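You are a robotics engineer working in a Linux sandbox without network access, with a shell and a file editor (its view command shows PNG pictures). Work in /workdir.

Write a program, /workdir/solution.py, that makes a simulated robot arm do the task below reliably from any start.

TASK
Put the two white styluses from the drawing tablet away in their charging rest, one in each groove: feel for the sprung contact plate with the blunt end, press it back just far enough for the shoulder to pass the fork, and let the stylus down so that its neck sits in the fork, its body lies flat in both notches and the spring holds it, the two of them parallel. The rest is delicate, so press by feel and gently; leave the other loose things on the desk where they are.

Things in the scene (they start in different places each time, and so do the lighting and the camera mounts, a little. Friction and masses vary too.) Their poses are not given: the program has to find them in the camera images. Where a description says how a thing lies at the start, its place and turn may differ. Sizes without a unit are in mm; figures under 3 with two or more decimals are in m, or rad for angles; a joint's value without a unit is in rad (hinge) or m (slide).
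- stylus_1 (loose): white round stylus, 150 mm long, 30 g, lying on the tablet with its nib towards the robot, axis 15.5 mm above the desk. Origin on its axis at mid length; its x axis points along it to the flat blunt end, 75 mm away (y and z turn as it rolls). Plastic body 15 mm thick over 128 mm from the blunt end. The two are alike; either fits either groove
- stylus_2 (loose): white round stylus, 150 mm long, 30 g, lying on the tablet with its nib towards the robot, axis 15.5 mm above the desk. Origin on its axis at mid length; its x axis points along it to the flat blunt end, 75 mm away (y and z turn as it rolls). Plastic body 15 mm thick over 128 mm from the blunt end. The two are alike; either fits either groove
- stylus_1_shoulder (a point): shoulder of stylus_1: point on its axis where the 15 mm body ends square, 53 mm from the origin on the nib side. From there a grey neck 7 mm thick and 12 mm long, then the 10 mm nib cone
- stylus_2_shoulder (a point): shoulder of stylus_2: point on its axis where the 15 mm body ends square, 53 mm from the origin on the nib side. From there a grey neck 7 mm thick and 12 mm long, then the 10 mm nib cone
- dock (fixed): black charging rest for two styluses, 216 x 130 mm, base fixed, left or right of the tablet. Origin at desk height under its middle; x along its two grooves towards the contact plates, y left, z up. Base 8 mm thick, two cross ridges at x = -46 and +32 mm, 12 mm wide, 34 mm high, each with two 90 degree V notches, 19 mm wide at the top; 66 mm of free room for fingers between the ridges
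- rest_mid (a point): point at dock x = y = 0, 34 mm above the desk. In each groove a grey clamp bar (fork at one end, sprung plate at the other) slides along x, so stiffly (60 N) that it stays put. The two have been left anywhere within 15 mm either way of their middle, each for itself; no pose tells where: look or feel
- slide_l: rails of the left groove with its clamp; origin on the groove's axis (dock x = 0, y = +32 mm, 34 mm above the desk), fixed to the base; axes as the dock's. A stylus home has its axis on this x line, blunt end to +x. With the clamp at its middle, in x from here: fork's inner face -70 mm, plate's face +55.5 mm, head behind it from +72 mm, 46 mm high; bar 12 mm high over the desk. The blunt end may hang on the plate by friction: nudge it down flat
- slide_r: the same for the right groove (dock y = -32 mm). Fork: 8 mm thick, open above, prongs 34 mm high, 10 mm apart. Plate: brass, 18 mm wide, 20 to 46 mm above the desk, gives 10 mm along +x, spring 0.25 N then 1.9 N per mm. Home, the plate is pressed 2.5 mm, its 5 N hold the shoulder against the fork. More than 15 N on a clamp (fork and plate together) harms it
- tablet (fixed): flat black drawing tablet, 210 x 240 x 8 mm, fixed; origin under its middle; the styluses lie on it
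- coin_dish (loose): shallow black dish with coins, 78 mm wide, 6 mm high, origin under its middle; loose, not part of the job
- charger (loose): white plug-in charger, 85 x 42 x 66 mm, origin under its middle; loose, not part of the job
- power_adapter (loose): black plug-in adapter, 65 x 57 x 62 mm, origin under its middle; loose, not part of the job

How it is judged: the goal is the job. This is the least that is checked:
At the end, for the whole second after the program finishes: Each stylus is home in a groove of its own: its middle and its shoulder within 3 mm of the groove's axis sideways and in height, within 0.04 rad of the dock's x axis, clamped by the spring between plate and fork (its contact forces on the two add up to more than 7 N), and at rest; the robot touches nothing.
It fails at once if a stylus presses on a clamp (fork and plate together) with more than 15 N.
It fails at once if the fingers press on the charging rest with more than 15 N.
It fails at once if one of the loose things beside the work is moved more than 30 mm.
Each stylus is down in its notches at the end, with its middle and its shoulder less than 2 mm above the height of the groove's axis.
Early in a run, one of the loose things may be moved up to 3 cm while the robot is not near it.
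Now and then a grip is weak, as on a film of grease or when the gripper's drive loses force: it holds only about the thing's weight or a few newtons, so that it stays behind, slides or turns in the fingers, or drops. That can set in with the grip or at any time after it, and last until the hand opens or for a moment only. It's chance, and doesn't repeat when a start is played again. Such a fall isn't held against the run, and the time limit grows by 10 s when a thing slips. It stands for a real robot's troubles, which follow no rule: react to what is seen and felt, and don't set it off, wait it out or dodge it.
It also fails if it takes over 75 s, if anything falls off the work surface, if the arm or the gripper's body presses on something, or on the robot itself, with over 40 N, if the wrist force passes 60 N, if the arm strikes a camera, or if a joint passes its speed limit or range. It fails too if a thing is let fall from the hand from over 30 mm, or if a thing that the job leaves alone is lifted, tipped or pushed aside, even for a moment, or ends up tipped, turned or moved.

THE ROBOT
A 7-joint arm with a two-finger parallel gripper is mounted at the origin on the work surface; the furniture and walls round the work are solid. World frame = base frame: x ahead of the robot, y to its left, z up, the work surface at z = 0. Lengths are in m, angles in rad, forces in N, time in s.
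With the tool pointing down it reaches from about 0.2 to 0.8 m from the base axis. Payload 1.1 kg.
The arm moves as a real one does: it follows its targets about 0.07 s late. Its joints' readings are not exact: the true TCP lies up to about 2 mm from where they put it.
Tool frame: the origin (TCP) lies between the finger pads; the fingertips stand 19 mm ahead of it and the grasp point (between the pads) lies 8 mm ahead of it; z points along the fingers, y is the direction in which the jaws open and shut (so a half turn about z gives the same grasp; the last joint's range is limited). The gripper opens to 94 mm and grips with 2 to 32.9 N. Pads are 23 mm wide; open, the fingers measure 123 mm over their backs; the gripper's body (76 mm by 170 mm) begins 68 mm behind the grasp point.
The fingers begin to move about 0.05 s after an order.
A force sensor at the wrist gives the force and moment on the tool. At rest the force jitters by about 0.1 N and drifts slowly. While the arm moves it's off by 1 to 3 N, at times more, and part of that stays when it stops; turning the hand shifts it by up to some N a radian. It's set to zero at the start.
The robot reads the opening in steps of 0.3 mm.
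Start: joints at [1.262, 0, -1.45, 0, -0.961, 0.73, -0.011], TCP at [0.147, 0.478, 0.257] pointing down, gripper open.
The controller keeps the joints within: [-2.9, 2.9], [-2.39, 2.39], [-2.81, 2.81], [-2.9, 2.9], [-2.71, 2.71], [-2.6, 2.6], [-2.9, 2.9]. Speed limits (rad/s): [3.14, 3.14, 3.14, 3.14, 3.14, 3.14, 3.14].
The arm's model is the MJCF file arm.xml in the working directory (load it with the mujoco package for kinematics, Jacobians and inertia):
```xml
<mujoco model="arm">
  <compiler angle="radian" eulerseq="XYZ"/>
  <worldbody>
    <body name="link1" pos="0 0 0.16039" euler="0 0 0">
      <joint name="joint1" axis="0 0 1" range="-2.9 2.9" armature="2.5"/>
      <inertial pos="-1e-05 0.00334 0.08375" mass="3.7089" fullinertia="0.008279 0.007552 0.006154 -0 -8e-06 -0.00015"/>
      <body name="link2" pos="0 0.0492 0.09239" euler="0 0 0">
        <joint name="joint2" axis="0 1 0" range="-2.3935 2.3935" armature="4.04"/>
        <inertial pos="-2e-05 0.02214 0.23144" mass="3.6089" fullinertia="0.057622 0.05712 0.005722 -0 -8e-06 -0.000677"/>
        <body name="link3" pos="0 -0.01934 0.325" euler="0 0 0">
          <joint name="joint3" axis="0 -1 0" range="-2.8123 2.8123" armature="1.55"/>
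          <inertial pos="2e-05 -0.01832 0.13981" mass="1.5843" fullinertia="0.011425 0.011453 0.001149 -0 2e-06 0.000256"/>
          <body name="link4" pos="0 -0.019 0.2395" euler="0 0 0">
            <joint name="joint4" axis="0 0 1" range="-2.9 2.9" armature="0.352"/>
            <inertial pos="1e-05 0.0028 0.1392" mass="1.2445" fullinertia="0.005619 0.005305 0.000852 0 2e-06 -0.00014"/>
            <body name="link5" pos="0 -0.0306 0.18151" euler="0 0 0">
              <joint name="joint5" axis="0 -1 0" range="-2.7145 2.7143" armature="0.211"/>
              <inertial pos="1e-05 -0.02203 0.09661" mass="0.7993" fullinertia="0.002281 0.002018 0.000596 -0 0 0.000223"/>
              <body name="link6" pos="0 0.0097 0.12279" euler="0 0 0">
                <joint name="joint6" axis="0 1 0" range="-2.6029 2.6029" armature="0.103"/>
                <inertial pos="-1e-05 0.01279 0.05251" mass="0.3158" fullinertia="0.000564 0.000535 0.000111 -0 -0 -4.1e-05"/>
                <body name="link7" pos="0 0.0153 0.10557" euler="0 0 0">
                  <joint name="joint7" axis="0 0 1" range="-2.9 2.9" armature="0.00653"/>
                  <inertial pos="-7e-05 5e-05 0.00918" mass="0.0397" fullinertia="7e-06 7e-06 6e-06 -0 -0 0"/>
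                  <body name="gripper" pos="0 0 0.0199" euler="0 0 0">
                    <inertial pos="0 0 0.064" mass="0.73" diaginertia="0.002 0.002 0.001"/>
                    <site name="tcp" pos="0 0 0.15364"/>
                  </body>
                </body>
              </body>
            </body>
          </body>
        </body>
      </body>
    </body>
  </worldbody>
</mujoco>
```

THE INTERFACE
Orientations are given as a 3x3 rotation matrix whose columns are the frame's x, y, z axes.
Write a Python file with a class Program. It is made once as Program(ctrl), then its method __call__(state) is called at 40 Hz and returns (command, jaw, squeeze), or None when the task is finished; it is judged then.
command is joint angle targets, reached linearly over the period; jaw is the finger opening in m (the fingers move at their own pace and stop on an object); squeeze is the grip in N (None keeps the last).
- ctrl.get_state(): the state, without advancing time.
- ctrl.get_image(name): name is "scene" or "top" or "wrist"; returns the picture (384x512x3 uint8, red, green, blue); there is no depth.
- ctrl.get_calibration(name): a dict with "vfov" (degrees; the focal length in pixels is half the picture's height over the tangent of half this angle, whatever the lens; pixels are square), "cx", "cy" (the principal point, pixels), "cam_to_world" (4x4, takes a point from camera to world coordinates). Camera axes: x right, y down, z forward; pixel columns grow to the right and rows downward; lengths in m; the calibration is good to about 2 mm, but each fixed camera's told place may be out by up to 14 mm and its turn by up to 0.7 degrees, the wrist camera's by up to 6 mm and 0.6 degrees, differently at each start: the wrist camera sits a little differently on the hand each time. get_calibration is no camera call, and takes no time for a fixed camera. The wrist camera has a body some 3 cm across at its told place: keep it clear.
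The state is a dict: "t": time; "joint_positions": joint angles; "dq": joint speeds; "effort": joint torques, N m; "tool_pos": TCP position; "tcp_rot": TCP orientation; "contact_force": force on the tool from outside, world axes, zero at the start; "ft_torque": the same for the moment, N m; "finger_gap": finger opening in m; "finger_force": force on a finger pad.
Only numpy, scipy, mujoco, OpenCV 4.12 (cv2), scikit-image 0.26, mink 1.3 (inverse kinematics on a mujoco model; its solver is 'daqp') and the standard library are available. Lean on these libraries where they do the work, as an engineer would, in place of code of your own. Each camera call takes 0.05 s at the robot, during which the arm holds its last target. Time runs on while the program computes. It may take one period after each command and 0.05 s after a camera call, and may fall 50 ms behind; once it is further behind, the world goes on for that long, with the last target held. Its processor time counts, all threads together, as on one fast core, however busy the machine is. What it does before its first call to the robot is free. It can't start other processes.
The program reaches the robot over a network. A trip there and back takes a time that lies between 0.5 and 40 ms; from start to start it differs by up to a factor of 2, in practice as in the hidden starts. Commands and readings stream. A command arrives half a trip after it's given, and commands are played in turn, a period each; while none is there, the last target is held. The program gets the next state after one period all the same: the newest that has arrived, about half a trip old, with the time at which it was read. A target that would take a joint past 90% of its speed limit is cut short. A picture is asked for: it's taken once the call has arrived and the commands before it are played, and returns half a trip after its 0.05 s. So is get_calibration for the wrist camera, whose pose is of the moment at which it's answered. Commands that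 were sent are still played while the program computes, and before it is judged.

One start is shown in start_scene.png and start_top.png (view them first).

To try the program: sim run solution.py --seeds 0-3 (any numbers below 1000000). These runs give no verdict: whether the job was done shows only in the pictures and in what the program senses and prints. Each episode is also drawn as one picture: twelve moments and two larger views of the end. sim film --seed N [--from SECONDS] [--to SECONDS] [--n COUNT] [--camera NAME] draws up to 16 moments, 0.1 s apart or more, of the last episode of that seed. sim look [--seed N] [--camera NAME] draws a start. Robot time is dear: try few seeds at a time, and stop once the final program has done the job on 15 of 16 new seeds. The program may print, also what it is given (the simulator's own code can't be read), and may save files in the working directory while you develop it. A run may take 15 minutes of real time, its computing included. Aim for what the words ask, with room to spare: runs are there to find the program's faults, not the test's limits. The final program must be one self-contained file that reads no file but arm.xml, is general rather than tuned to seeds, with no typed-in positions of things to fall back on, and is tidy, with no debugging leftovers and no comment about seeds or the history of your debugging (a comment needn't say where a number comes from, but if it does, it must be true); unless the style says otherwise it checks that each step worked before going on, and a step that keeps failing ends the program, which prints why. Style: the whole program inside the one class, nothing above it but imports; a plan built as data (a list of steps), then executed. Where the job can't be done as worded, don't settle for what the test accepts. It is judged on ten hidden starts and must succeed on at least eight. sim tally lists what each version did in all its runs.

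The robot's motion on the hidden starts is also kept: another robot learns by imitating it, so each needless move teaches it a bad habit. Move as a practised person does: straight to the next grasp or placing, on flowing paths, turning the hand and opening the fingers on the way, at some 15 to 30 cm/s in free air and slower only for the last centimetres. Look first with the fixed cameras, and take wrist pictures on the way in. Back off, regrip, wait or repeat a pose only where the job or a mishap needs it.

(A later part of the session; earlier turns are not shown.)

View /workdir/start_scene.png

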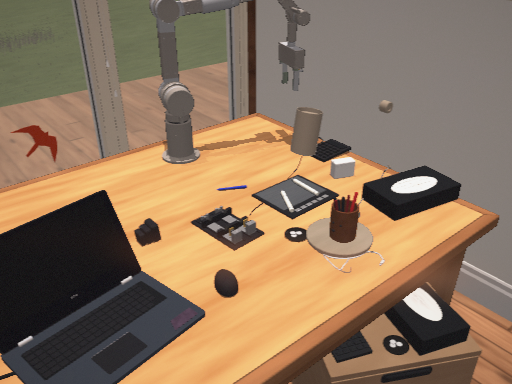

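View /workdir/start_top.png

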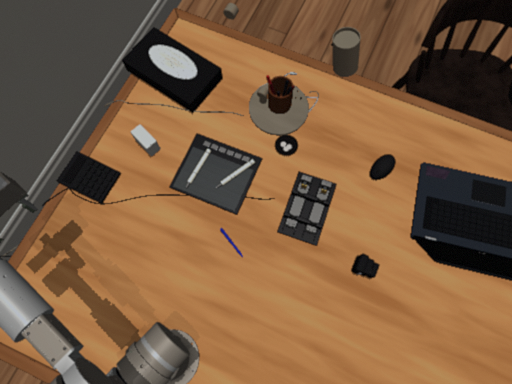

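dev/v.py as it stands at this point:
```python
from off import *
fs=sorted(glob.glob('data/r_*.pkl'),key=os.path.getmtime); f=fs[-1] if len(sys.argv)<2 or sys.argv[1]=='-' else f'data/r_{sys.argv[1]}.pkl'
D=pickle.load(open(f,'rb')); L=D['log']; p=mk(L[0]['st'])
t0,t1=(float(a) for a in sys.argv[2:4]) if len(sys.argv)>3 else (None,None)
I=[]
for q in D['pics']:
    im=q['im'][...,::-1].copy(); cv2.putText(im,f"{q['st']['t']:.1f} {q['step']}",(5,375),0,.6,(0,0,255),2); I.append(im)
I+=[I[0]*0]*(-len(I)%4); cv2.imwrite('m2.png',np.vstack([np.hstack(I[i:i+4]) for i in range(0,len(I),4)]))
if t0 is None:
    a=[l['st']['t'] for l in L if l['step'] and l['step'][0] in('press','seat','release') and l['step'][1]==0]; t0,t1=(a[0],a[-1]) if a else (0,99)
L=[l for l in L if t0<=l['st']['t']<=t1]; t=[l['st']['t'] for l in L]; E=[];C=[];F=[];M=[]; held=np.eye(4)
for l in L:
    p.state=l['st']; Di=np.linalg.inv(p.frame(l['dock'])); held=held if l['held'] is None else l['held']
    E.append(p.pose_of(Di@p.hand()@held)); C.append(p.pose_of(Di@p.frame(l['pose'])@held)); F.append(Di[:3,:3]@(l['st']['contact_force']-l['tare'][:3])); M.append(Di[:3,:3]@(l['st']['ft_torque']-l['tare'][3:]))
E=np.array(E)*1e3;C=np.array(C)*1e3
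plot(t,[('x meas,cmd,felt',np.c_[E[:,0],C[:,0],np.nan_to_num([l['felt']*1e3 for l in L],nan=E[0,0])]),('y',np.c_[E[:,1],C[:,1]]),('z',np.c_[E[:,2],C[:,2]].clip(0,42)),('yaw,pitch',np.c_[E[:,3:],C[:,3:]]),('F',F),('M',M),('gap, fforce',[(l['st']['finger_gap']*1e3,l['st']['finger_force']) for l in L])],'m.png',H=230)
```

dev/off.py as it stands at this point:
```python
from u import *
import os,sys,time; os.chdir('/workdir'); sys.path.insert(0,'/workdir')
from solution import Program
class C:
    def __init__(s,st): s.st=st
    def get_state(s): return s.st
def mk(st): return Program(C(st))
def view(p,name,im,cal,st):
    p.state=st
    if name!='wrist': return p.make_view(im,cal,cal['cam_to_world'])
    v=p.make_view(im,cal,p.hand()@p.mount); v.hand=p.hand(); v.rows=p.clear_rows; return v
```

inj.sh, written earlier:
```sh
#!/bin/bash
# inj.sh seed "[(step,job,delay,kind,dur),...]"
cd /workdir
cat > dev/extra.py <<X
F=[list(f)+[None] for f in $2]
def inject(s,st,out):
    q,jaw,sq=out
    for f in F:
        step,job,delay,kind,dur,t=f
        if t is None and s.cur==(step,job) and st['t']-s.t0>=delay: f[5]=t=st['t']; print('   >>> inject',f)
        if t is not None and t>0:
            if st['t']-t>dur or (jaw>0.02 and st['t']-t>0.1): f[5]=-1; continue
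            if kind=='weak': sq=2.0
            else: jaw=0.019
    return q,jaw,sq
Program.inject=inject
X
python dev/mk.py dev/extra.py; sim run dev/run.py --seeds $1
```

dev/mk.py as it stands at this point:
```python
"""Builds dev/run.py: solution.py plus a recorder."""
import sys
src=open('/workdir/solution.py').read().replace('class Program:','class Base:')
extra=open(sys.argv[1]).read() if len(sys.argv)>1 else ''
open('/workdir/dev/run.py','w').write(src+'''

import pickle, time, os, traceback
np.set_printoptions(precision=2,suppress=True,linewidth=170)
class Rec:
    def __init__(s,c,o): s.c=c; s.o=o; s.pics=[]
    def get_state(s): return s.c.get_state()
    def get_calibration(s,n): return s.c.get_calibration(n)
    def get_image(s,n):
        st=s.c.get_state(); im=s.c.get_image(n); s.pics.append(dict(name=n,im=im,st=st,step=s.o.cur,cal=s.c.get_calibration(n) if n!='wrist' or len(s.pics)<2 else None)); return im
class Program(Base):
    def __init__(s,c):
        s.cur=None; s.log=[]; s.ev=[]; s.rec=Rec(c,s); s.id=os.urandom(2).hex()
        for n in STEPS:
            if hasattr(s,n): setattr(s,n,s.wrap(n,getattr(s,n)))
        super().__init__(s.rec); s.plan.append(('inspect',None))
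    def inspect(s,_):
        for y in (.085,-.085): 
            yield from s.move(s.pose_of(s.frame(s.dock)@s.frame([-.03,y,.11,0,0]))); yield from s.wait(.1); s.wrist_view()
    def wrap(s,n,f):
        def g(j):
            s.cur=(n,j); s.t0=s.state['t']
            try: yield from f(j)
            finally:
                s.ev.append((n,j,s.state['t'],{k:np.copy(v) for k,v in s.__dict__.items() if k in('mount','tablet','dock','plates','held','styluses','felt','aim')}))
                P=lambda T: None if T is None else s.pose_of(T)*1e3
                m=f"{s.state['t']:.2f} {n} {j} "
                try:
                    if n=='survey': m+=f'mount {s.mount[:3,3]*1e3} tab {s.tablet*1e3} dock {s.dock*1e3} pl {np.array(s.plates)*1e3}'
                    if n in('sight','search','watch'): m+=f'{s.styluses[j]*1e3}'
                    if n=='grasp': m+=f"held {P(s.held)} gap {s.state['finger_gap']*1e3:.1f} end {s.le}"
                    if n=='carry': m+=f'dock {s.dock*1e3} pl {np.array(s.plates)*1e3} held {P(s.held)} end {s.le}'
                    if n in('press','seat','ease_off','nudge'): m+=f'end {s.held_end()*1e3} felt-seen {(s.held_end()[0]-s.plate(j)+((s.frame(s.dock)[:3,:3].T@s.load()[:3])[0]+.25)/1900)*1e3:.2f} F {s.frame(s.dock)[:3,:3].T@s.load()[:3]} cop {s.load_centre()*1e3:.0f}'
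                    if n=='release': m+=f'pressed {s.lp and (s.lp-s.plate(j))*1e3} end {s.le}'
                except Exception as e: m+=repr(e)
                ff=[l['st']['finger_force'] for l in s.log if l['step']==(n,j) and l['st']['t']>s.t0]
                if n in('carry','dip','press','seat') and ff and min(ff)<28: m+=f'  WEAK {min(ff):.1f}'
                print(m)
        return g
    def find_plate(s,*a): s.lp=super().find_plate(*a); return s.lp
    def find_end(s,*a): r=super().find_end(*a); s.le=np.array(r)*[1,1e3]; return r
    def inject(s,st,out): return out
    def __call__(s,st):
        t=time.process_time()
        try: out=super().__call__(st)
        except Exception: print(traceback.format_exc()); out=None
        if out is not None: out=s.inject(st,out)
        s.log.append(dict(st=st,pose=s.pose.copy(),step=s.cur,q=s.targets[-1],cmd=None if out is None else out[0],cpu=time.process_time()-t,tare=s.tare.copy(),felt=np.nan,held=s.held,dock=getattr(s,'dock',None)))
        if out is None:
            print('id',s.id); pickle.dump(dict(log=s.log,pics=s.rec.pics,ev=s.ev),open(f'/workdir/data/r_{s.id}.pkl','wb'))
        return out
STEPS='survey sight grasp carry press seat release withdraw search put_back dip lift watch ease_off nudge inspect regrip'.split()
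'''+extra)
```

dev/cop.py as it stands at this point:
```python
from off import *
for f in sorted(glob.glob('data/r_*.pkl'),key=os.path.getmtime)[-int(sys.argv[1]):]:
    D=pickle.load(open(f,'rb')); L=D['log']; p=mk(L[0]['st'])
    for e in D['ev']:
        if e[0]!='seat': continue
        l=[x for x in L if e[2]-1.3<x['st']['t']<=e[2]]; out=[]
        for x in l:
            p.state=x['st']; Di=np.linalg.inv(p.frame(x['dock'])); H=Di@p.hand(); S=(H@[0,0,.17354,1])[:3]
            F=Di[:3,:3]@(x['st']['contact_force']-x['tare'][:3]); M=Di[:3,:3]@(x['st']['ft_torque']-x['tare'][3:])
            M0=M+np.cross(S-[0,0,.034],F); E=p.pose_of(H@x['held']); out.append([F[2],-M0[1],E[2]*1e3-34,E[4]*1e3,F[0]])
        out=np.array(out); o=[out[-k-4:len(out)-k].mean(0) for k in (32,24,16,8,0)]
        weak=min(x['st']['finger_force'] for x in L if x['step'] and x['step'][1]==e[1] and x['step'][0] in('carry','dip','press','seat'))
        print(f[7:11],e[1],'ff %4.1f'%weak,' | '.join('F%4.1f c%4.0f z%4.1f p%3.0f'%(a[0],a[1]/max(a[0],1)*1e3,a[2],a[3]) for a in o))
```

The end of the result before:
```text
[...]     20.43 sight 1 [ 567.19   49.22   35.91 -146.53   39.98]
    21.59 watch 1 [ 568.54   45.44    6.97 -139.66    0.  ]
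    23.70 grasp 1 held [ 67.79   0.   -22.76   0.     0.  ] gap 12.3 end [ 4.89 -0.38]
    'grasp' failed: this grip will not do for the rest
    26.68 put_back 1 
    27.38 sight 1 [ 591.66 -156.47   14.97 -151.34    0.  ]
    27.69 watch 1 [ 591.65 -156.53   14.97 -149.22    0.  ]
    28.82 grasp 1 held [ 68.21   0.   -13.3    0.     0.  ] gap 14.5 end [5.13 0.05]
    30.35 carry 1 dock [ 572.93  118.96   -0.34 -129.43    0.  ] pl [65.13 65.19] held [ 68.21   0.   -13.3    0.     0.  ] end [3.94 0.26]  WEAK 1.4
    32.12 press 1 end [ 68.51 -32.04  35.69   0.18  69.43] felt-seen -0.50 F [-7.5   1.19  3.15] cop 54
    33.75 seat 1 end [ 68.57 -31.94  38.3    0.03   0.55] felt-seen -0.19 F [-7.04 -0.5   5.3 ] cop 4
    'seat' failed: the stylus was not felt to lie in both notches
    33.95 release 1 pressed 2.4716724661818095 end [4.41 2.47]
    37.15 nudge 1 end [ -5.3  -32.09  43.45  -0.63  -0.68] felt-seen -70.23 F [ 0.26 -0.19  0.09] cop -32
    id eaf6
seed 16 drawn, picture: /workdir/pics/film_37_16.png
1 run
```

```bash
cd /workdir; sed -n 1,82p solution.py; sim run solution.py --seeds 200-203
```

```text
import collections
import itertools
import types

import cv2
import mink
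import mujoco
import numpy as np
from scipy.interpolate import BPoly
from scipy.ndimage import gaussian_filter, gaussian_filter1d
from scipy.optimize import least_squares
from scipy.spatial.transform import Rotation


class Program:
    """Puts the two styluses from the tablet into their charging rest.

    Frames are 4x4 matrices. A pose is (x, y, z, yaw, pitch): a frame whose x axis points to a
    stylus's blunt end, which a positive pitch lowers. The hand frame is the tool frame turned
    into that sense (z up), so the wrist camera watches the blunt end.
    """

    DT = 0.025

    # Stylus, tablet and rest (m, N). A slab is (middle x, half length, half width).
    RADIUS, BODY, NECK_RADIUS, RING = 0.0075, 0.128, 0.0035, (0.010, 0.014)
    TABLET, BASE, SLAB = (0.0, 0.105, 0.120), (0.004, 0.108, 0.065), 0.008
    RIM_Z, RIM_RADIUS, BUTTON_ROW_X = 0.003, 0.0043, 0.079
    GROOVE_Y, GROOVE_Z, RIDGE_X = (0.032, -0.032), 0.034, (-0.046, 0.032)
    PLATE_X, PLATE_TOP, PLATE_THICK, FORK_TO_PLATE = 0.0555, 0.046, 0.003, 0.1255
    PRELOAD, SPRING, HOME_PRESS = 0.25, 1900.0, 0.0025

    # Hand
    TOOL_TO_HAND = np.diag([-1.0, 1.0, -1.0, 1.0])
    FINGERTIP, SENSOR = 0.019, 0.1735       # ahead of the TCP, and behind it
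    # Holes in the camera bracket, in the hand frame: they show how the camera really sits.
    BRACKET_HOLES = np.array([[0.05026, 0.00805, 0.08241], [0.05010, -0.00788, 0.08229],
                              [0.03576, 0.00818, 0.08898], [0.03584, -0.00781, 0.08924]])
    SQUEEZE, JAW_OPEN, JAW_CLEAR = 30.0, 0.036, 0.028

    # Joint servos: stiffness, the lead that their damping gives, and dry friction
    SERVO_KP = np.array([1600.0, 2060.0, 1150.0, 400.0, 400.0, 360.0, 143.0])
    SERVO_LEAD = np.array([0.072, 0.073, 0.061, 0.033, 0.033, 0.03, 0.03])
    FRICTION = np.array([7.8, 9.4, 5.6, 1.1, 1.15, 0.7, 0.18])

    # Technique
    SPEED = 0.27            # in free air
    TIP_GAP = 0.002         # fingertips over whatever lies under them
    CARRY_RISE = 0.028      # carried stylus over the groove's axis
    ENTRY_RISE = 0.0025     # blunt end over the axis as it meets the plate
    TILT = 0.065            # keeps the body over the fork meanwhile
    LAST_TILT = 0.004       # the blunt end goes down a little ahead of the nib
    PASS_PRESS = 0.0039     # plate travel at which the tilted shoulder clears the fork
    SEAT_FORCE = 5.0
    SURE = 3.0              # least score of a blunt end that is really there
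    FINGER_ROOM = (-0.022, 0.012)   # where the hand may be between the ridges, with a stylus home

    JOB = ("sight", "grasp", "carry", "dip", "press", "seat", "release")
    REMEDIES = {
        "lost": ("search", "sight", "watch") + JOB[1:],
        "loose": ("sight", "watch") + JOB[1:],
        "askew": ("put_back", "sight", "watch") + JOB[1:],
        "stuck": ("ease_off", "release", "nudge"),
        "unclamped": ("grasp", "lift", "press", "seat", "release"),
        "uneven": ("release", "nudge"),
        "proud": ("nudge",),
    }
    TRIES = 5

    class Mishap(Exception):
        """A step's check failed; `remedy` names the steps that replace the rest of its job."""

        def __init__(self, why, remedy=None):
            super().__init__(why)
            self.remedy = remedy

    def __init__(self, ctrl):
        self.ctrl = ctrl
        self.arm = mink.Configuration(mujoco.MjModel.from_xml_path("arm.xml"))
        self.reach = mink.FrameTask("tcp", "site", 1.0, 0.5, lm_damping=1e-6)
        self.posture = mink.PostureTask(self.arm.model, [1e-4, 1e-4, 1e-4, 2e-2, 1e-4, 2e-3, 1e-4])

seed 200: ran (21.48 s, 0.38 s of it while the program computed)
  peaks (forces smoothed over 0.04 s; joint_speed as a share of its limit): {'wrist_N': 11.93, 'joint_speed': 0.24}
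seed 201: ran (24.87 s, 0.36 s of it while the program computed)
  peaks (forces smoothed over 0.04 s; joint_speed as a share of its limit): {'wrist_N': 10.83, 'joint_speed': 0.35}
  printed:
    'seat' failed: the spring pushed the stylus back
    'nudge' failed: the stylus does not go down flat
    'nudge' failed: the stylus does not go down flat
    'nudge' failed: the stylus does not go down flat
    'nudge' failed: the stylus does not go down flat
    Stopping: 'nudge' failed for good: the stylus does not go down flat
seed 202: ran (21.32 s, 0.43 s of it while the program computed)
  peaks (forces smoothed over 0.04 s; joint_speed as a share of its limit): {'wrist_N': 8.88, 'joint_speed': 0.18}
seed 203: ran (20.93 s, 0.27 s of it while the program computed)
  peaks (forces smoothed over 0.04 s; joint_speed as a share of its limit): {'wrist_N': 11.57, 'joint_speed': 0.25}
seed 200 drawn, picture: /workdir/pics/film_41_200.png
seed 201 drawn, picture: /workdir/pics/film_41_201.png
seed 202 drawn, picture: /workdir/pics/film_41_202.png
seed 203 drawn, picture: /workdir/pics/film_41_203.png
4 run
```

View /workdir/pics/film_41_201.png

```bash
cd /workdir; sim film --seed 201 --from 8.5 --to 14.5 --n 16 --camera wrist
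```

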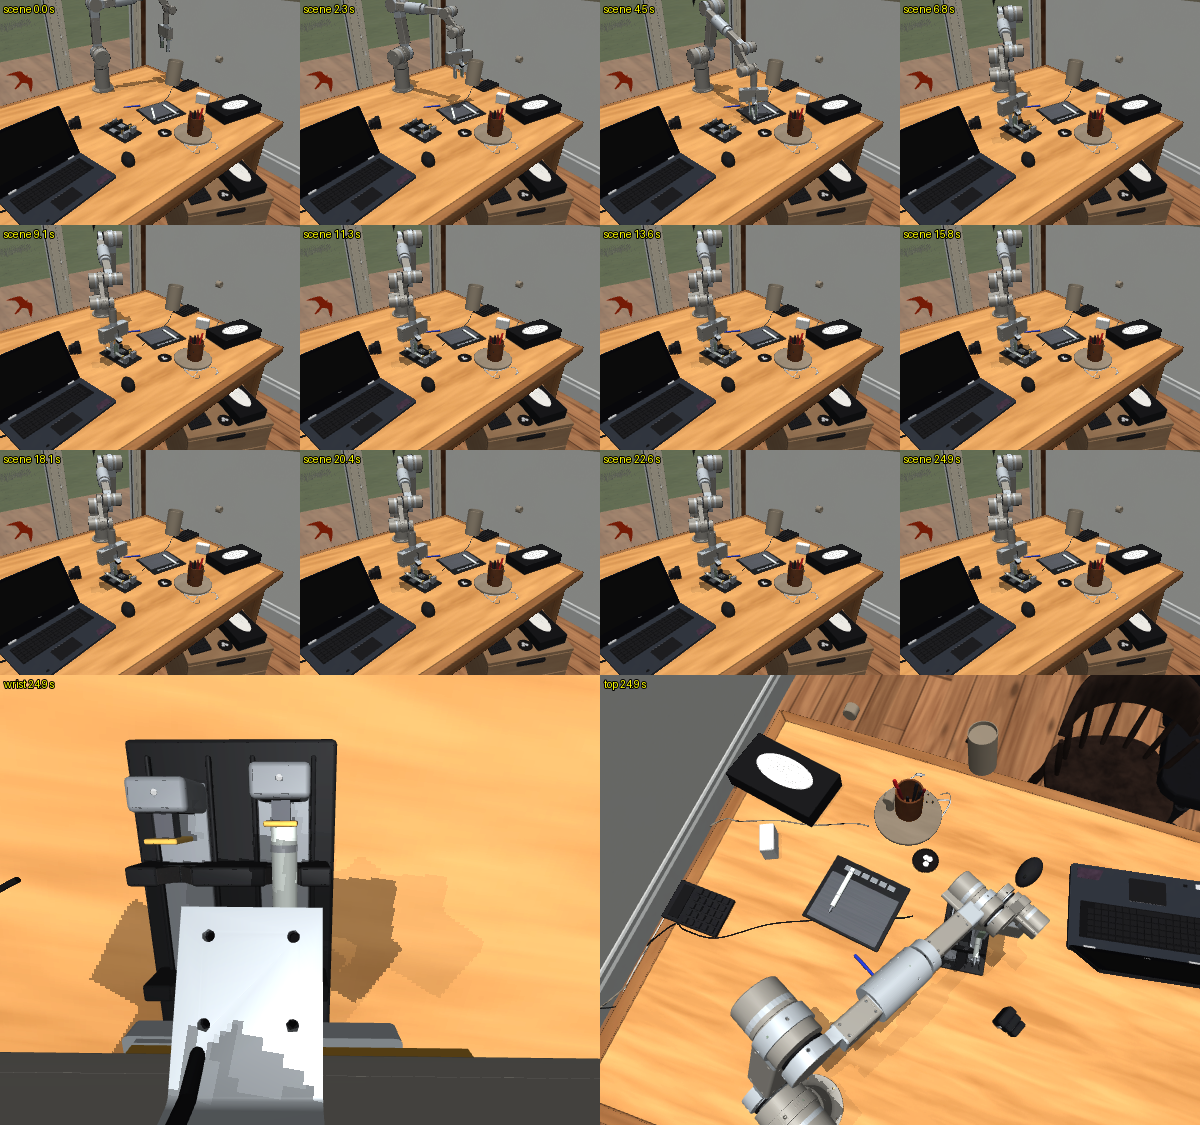

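```text
picture: /workdir/pics/part_1_201.png
```

View /workdir/pics/part_1_201.png

```bash
cd /workdir; sim film --seed 201 --from 24.7 --to 24.8 --n 1 --camera top;  sim film --seed 201 --from 24.7 --to 24.8 --n 1 --camera scene; python -c "
import cv2,numpy as np
a=cv2.imread('pics/part_2_201.png');b=cv2.imread('pics/part_3_201.png');print(a.shape)
f=cv2.imread('pics/film_41_201.png'); cv2.imwrite('m.png',np.hstack([cv2.resize(f[880:1000,910:1030],None,fx=6,fy=6,interpolation=cv2.INTER_CUBIC),cv2.resize(b,None,fx=1,fy=1)[:1,:1].repeat(720,0).repeat(10,1)]))"
```

View /workdir/m.png

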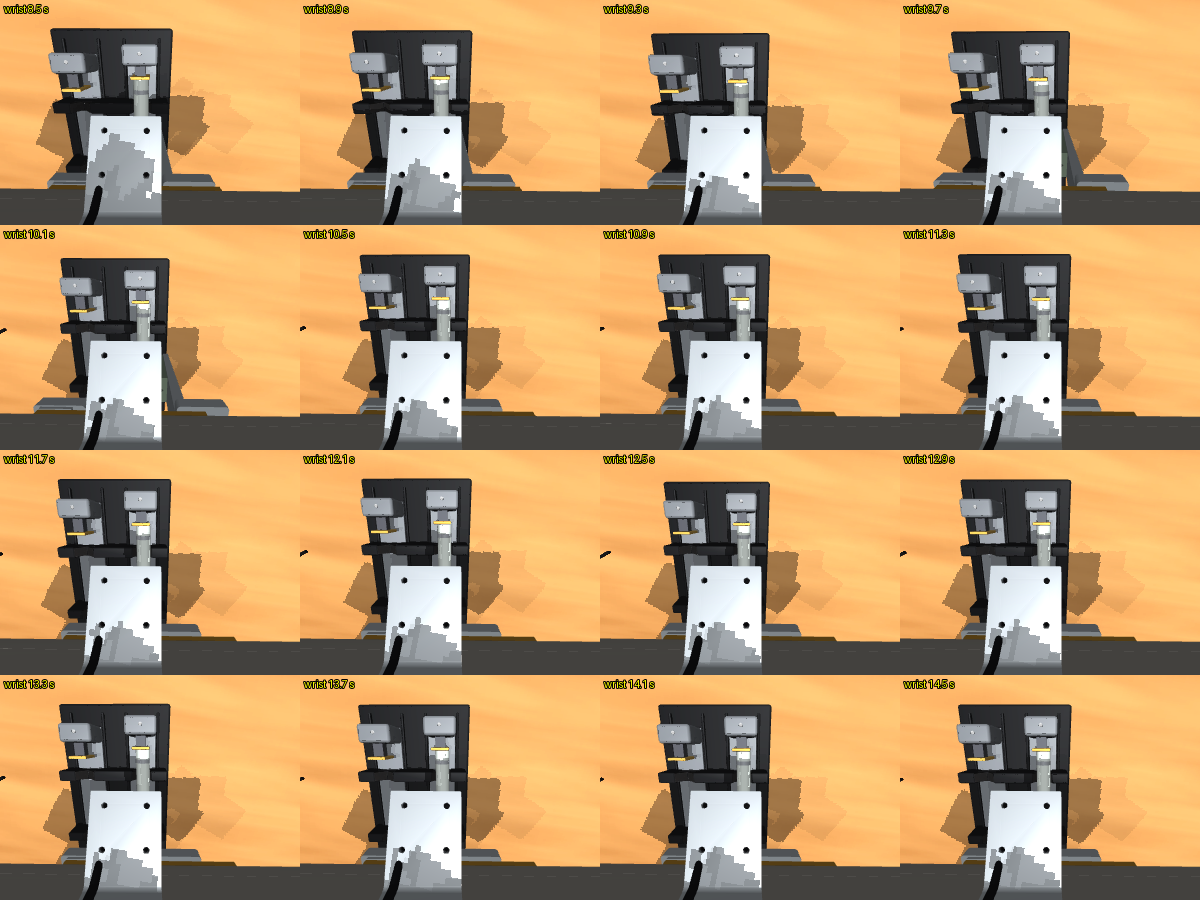

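```text
picture: /workdir/pics/part_2_201.png
picture: /workdir/pics/part_3_201.png
(450, 1200, 3)
```

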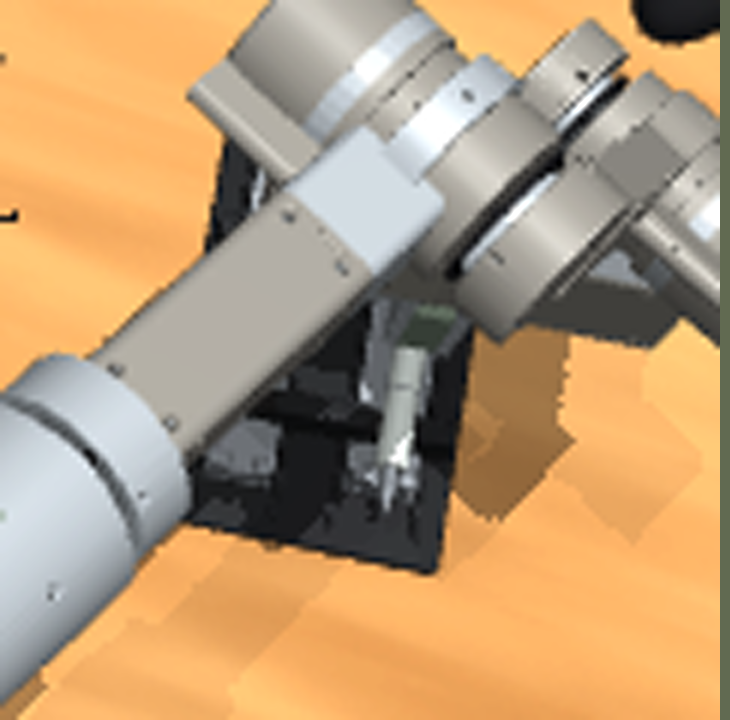

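```bash
cd /workdir; python - <<'E'
m=open('dev/mk.py').read()
m=m.replace("""    def inject(s,st,out)""","""    def bear_down(s,*a):
        r=yield from super().bear_down(*a); print('     bear',round(r*1e3,2),'cop',round(s.load_centre()*1e3)); return r
    def inject(s,st,out)""")
open('dev/mk.py','w').write(m)
E
dev/inj.sh 201 "[('seat',0,0.62,'weak',99),('seat',1,0.75,'weak',99)]" | grep -vE ' (dip|withdraw|inspect) [01N][a-z]* *(\[.*)?$'
```

```text
seed 201: ran (28.73 s, 0.34 s of it while the program computed)
  peaks (forces smoothed over 0.04 s; joint_speed as a share of its limit): {'wrist_N': 9.3, 'joint_speed': 0.35}
  printed:
    2.91 survey None mount [ 71.75  -9.22 135.75] tab [ 542.7    92.73   -1.   -116.64    0.  ] dock [ 554.98 -226.25   -1.    137.77    0.  ] pl [52.2  58.74]
    2.91 sight 0 [ 546.81   26.28   14.5  -574.73    0.  ]
    4.50 grasp 0 held [ 64.72   0.   -13.75   0.     0.  ] gap 14.5 end [ 5.15 -0.57]
    6.25 carry 0 dock [ 556.43 -226.92   -0.79  141.03    0.  ] pl [52.2  58.56] held [ 64.72   0.   -13.75   0.     0.  ] end [ 4.86 -0.13]
    8.03 press 0 end [ 61.95 -31.72  35.79  -0.3   69.24] felt-seen -0.27 F [-7.21 -0.19  0.73] cop 187
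       >>> inject ['seat', 0, 0.62, 'weak', 99, 8.65]
    8.72 seat 0 end [ 65.43 -31.69  37.15   0.74  16.87] felt-seen 5.08 F [-3.66  0.32  0.08] cop 62  WEAK 2.0
    'seat' failed: the stylus slides in the fingers
    9.05 ease_off 0 end [ 64.68 -33.86  37.82  -3.38   6.7 ] felt-seen 5.85 F [-0.77  0.56  0.8 ] cop -10
    9.25 release 0 pressed 0.17964008153533578 end [4.58 0.27]
    'release' failed: the spring does not hold the stylus
    10.18 grasp 0 held [ 64.57   0.   -13.66   0.     0.  ] gap 14.2 end [ 4.3  -0.66]
    10.62 lift 0 
    11.25 press 0 end [ 61.89 -31.83  35.67  -0.58  68.93] felt-seen -0.28 F [-7.13 -0.12  0.8 ] cop 181
         bear -0.02 cop 2
    13.22 seat 0 end [ 61.58 -32.07  33.98   0.08   1.15] felt-seen -0.04 F [-6.08  1.48  5.93] cop 2
    13.43 release 0 pressed 2.6458059025668903 end [4.27 2.38]
    15.50 sight 1 [567.79 145.17  14.5  -93.8    0.  ]
    16.65 grasp 1 held [ 62.69   0.   -13.39   0.     0.  ] gap 14.5 end [5.06 0.01]
    18.52 carry 1 dock [ 556.36 -226.99   -0.33  139.96    0.  ] pl [51.85 58.56] held [ 62.69   0.   -13.39   0.     0.  ] end [4.81 0.05]
    20.32 press 1 end [55.19 32.34 35.63 -0.25 69.68] felt-seen -0.37 F [-7.3  -0.53  0.75] cop 94
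       >>> inject ['seat', 1, 0.75, 'weak', 99, 21.075]
    21.15 seat 1 end [58.87 32.06 37.55  0.22  5.84] felt-seen 5.57 F [-3.01  0.13 -1.17] cop -63  WEAK 2.0
    'seat' failed: the stylus slides in the fingers
    21.40 ease_off 1 end [59.67 30.24 38.22 -2.69 -4.05] felt-seen 8.00 F [ 0.09 -0.01  0.82] cop -96
    21.60 release 1 pressed 2.3557570513981356 end [2.92 1.64]
         bear -0.55 cop -6
    24.65 nudge 1 end [-6.14 32.4  44.45 -0.08  0.16] felt-seen -57.78 F [0.15 0.02 0.28] cop -37
    id d2cb
seed 201 drawn, picture: /workdir/pics/film_42_201.png
1 run
```

```bash
cd /workdir/dev; cat tr.py; python v.py d2cb 20.3 24.7; cp ../m.png ../m3.png; python - <<'E'
from off import *
I=[]
for r in ('d2cb','eaf6'):
    P=pickle.load(open(f'data/r_{r}.pkl','rb'))['pics']
    I.append(np.hstack([cv2.resize(q['im'][:300,:,::-1],None,fx=2,fy=2,interpolation=cv2.INTER_CUBIC) for q in P[-2:]]))
cv2.imwrite('m.png',np.vstack(I))
E
```

View /workdir/m.png

View /workdir/m3.png

```text
from off import *
def load(id):
    D=pickle.load(open(id,'rb')); P=D['pics']; p=mk(P[0]['st']); p.mount=D['ev'][0][3]['mount']; p.clear_rows=None; p.lens=P[1]['cal']
    m=p.mount; p.mount=np.linalg.inv(p.hand())@p.lens['cam_to_world']; p.find_holes(view(p,'wrist',P[1]['im'],p.lens,P[1]['st'])); p.mount=m
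    e=D['ev'][-1][3]; p.dock,p.plates,p.tablet=e['dock'],e['plates'],e['tablet']; return D,P,p
def final(P,p):
    V=[q for q in P if q['step'][0]=='inspect']; R=[[],[]]; out=''
    if len(V)<2: return 'no inspect'
    for q in V:
        v=view(p,'wrist',q['im'],p.lens,q['st']); p.fit_dock(v)
        for g in (0,1):
            H=p.frame(p.dock)@p.frame([p.plates[g]+.0025,p.GROOVE_Y[g],.034,0,0]); l=p.trace_body(v,H); e=p.find_end(v,H if l is None else l,.012)
            if l is None or e is None: continue
            a=p.pose_of(np.linalg.inv(H)@e); eye=p.place(np.linalg.inv(H),v.camera[:3,3]); R[g].append((a,-eye[1]/eye[2]))
    for g in (0,1):
        if len(R[g])<2: out+=f' g{g} NOT SEEN'; continue
        A=np.array([[1,r[1]] for r in R[g]]); s=[np.linalg.solve(A,[r[0][1]+x*r[0][3] for r in R[g]])*1e3 for x in (0,-.075,-.128)]
        out+=f" | g{g} x {np.mean([r[0][0] for r in R[g]])*1e3:.1f} y {s[0][0]:.1f} {s[2][0]:.1f} z end/mid/sh {s[0][1]:.1f} {s[1][1]:.1f} {s[2][1]:.1f}"
    return out
if __name__=='__main__':
  for f in sorted(glob.glob('data/r_*.pkl'),key=os.path.getmtime)[-int(sys.argv[1]):]:
    D,P,p=load(f); o=[]
    for q in P[2:]:
        v=view(p,'wrist',q['im'],p.lens,q['st'])
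        if q['step'][0] in('grasp','carry') and len(sys.argv)>2:
            t=time.time(); e=p.trace_body(v,v.hand@p.frame([.064,0,-.0137,0,0])); t=time.time()-t
            if e is None: o.append('None'); continue
            a=p.pose_of(np.linalg.inv(v.hand)@e)*1e3; o.append(f"{q['step'][0][0]}:{a[1]:.2f},{a[3]:.0f}")
        if q['step'][0]=='sight' and len(sys.argv)>2:
            e=p.trace_body(v,p.frame(p.dock)@p.frame([p.plates[1],-.032,.036,0.03,0])); 
            if e is not None: a=p.pose_of(np.linalg.inv(p.frame(p.dock))@e)*1e3; o.append(f"S:{a[1]:.2f},{a[3]:.0f}")
    print(f[-8:-4],*o,final(P,p))
```

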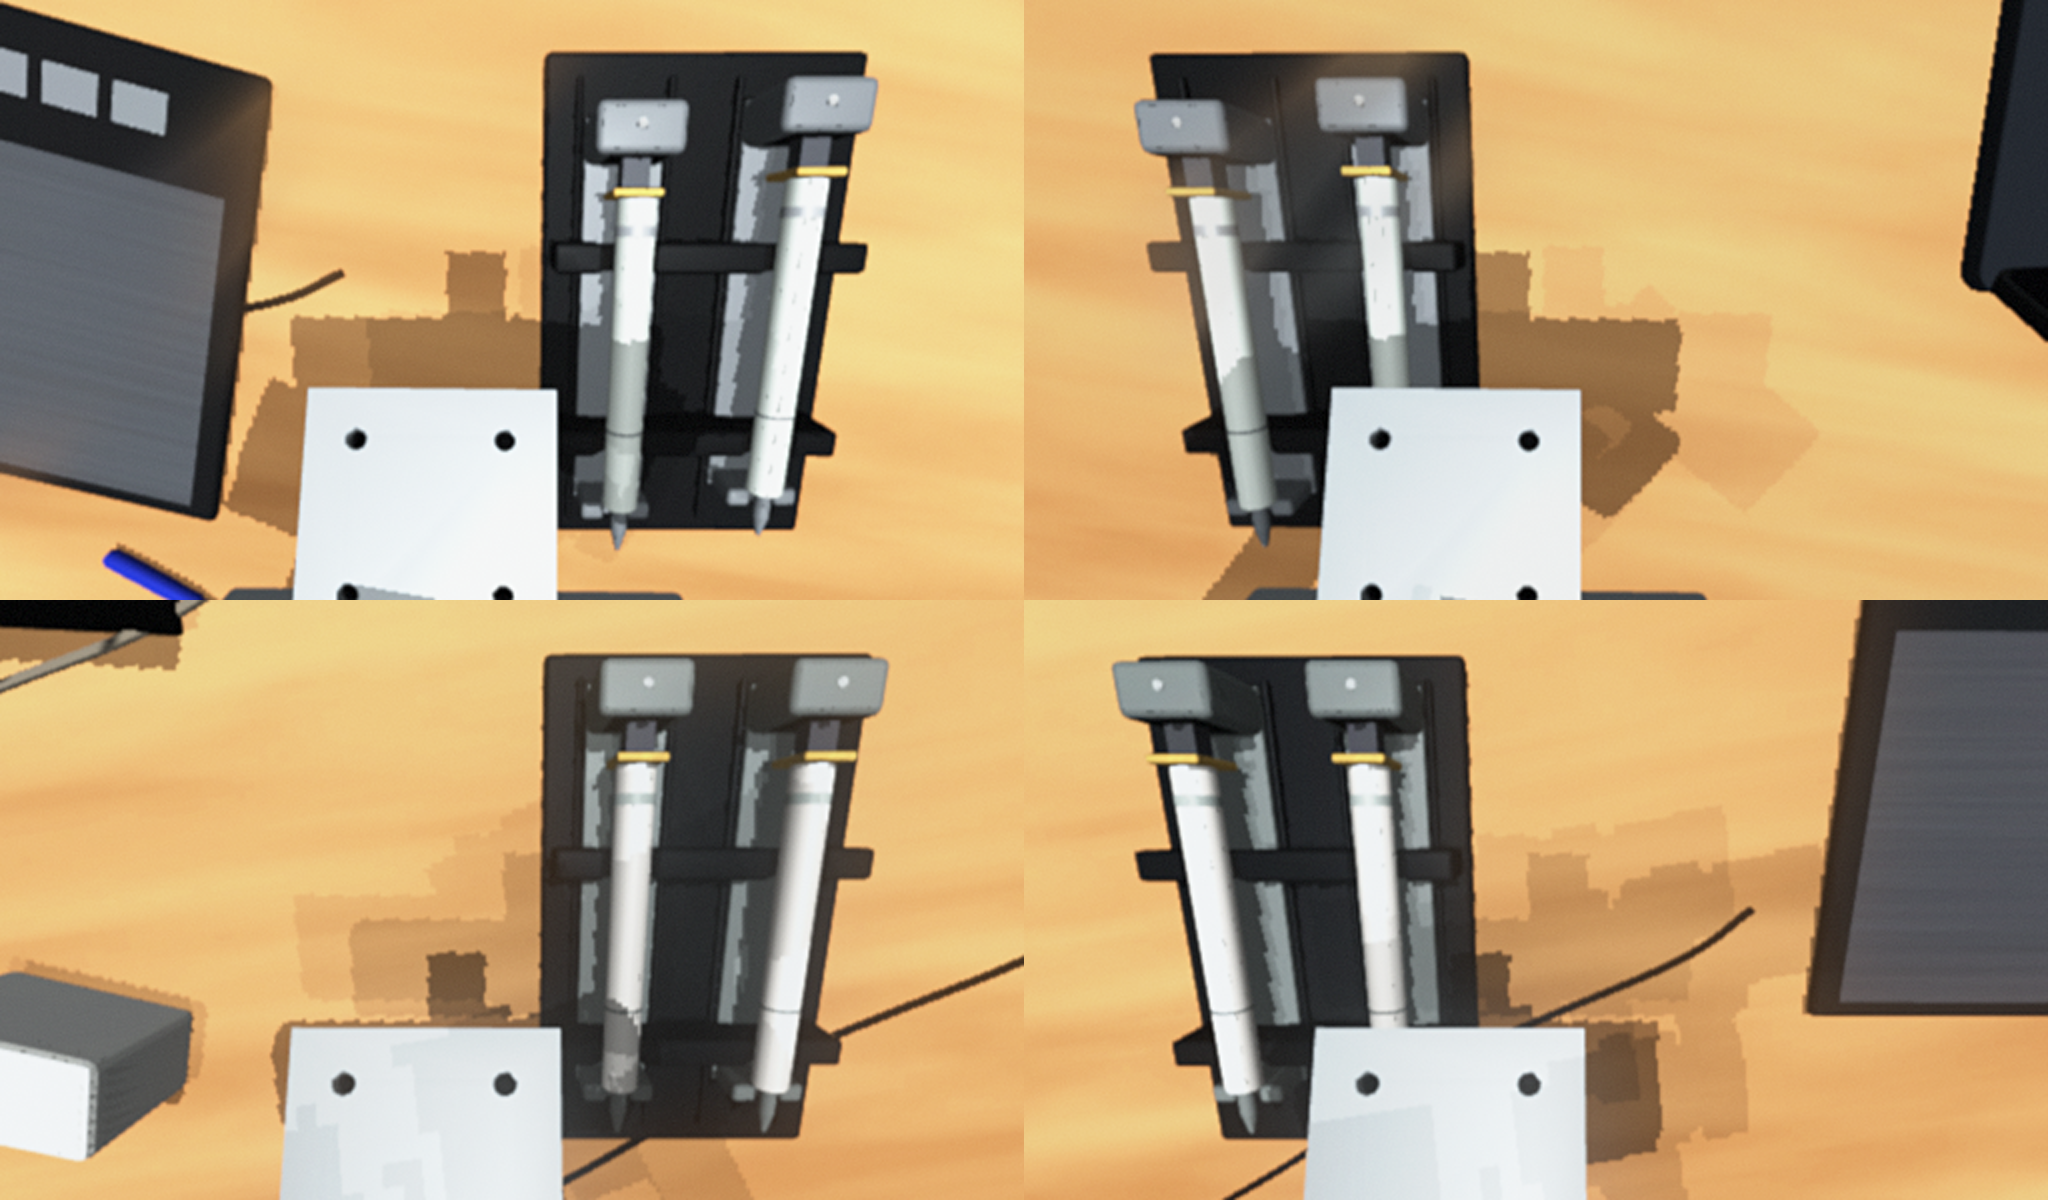

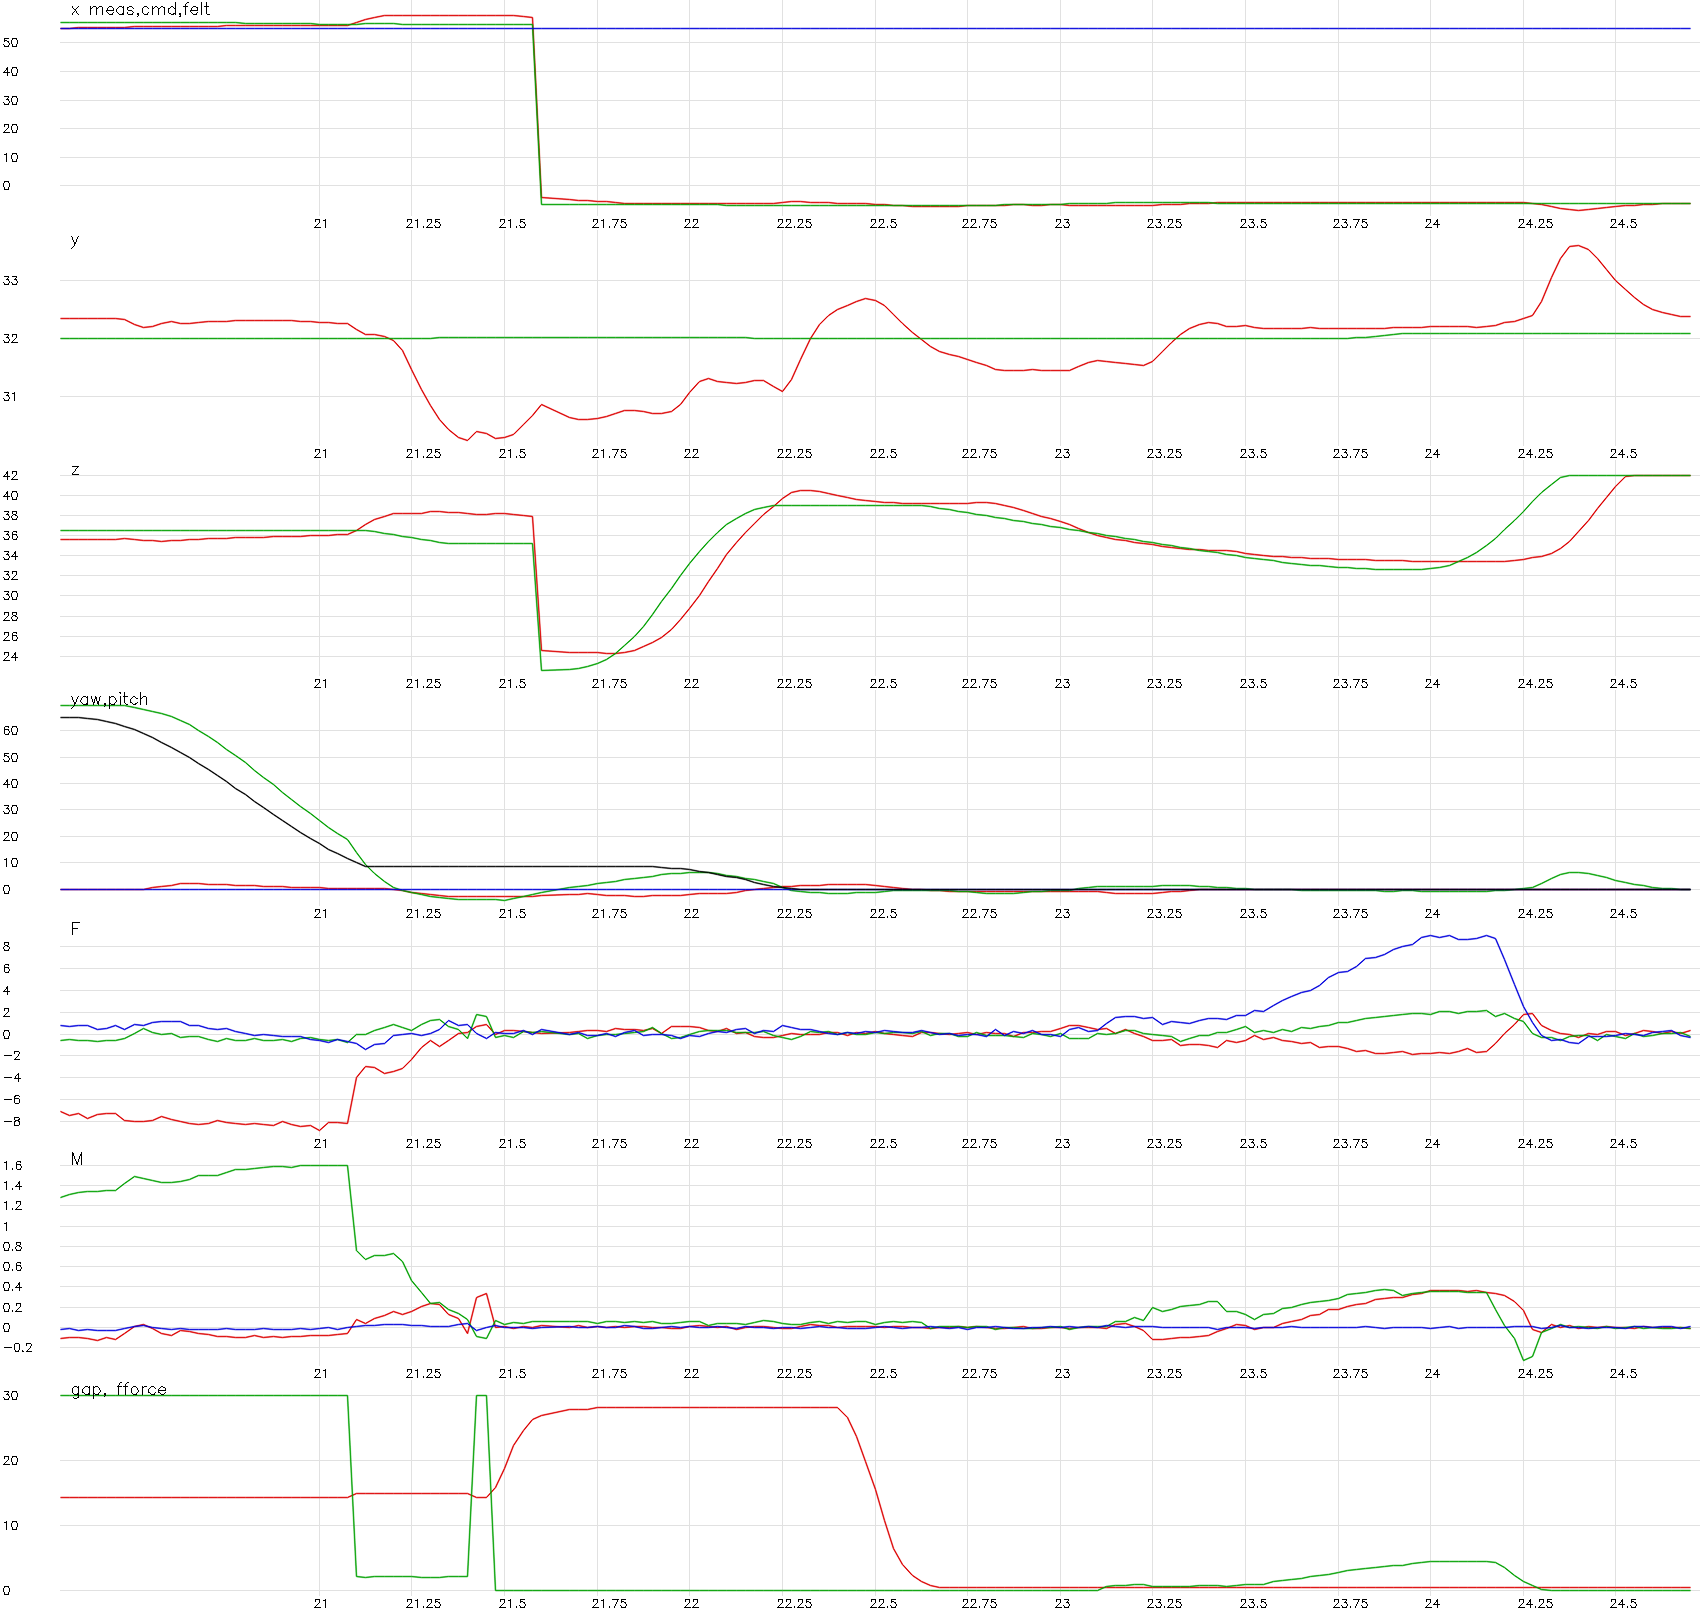

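```bash
cd /workdir/dev; python - <<'E'
s=open('tr.py').read()
s=s.replace("""e=p.find_end(v,H if l is None else l,.012)
            if l is None or e is None: continue""","""e=l
            if l is None: continue""")
s=s.replace("print(f[-8:-4],*o,final(P,p))","""
    for e in D['ev']:
        if e[0]=='nudge':
            l=[x for x in D['log'] if x['step']==e[:2]]; k=np.argmax([x['st']['contact_force'][2] for x in l]); x=l[k]; p.state=x['st']
            z=p.pose_of(np.linalg.inv(p.frame(x['dock']))@p.hand()@x['held'])*1e3; o.append(f"nudge{e[1]} y{z[1]:.0f} {z[2]-34:.1f} dockz {x['dock'][2]*1e3:.1f} gap {x['st']['finger_gap']*1e3:.1f}")
    print(f[-8:-4],final(P,p),*o)""")
open('tr.py','w').write(s)
E
python tr.py 20
```

```text
Traceback (most recent call last):
  File "/workdir/dev/tr.py", line 22, in <module>
    D,P,p=load(f); o=[]
          ~~~~^^^
  File "/workdir/dev/tr.py", line 5, in load
    e=D['ev'][-1][3]; p.dock,p.plates,p.tablet=e['dock'],e['plates'],e['tablet']; return D,P,p
                                               ~^^^^^^^^
KeyError: 'dock'
```

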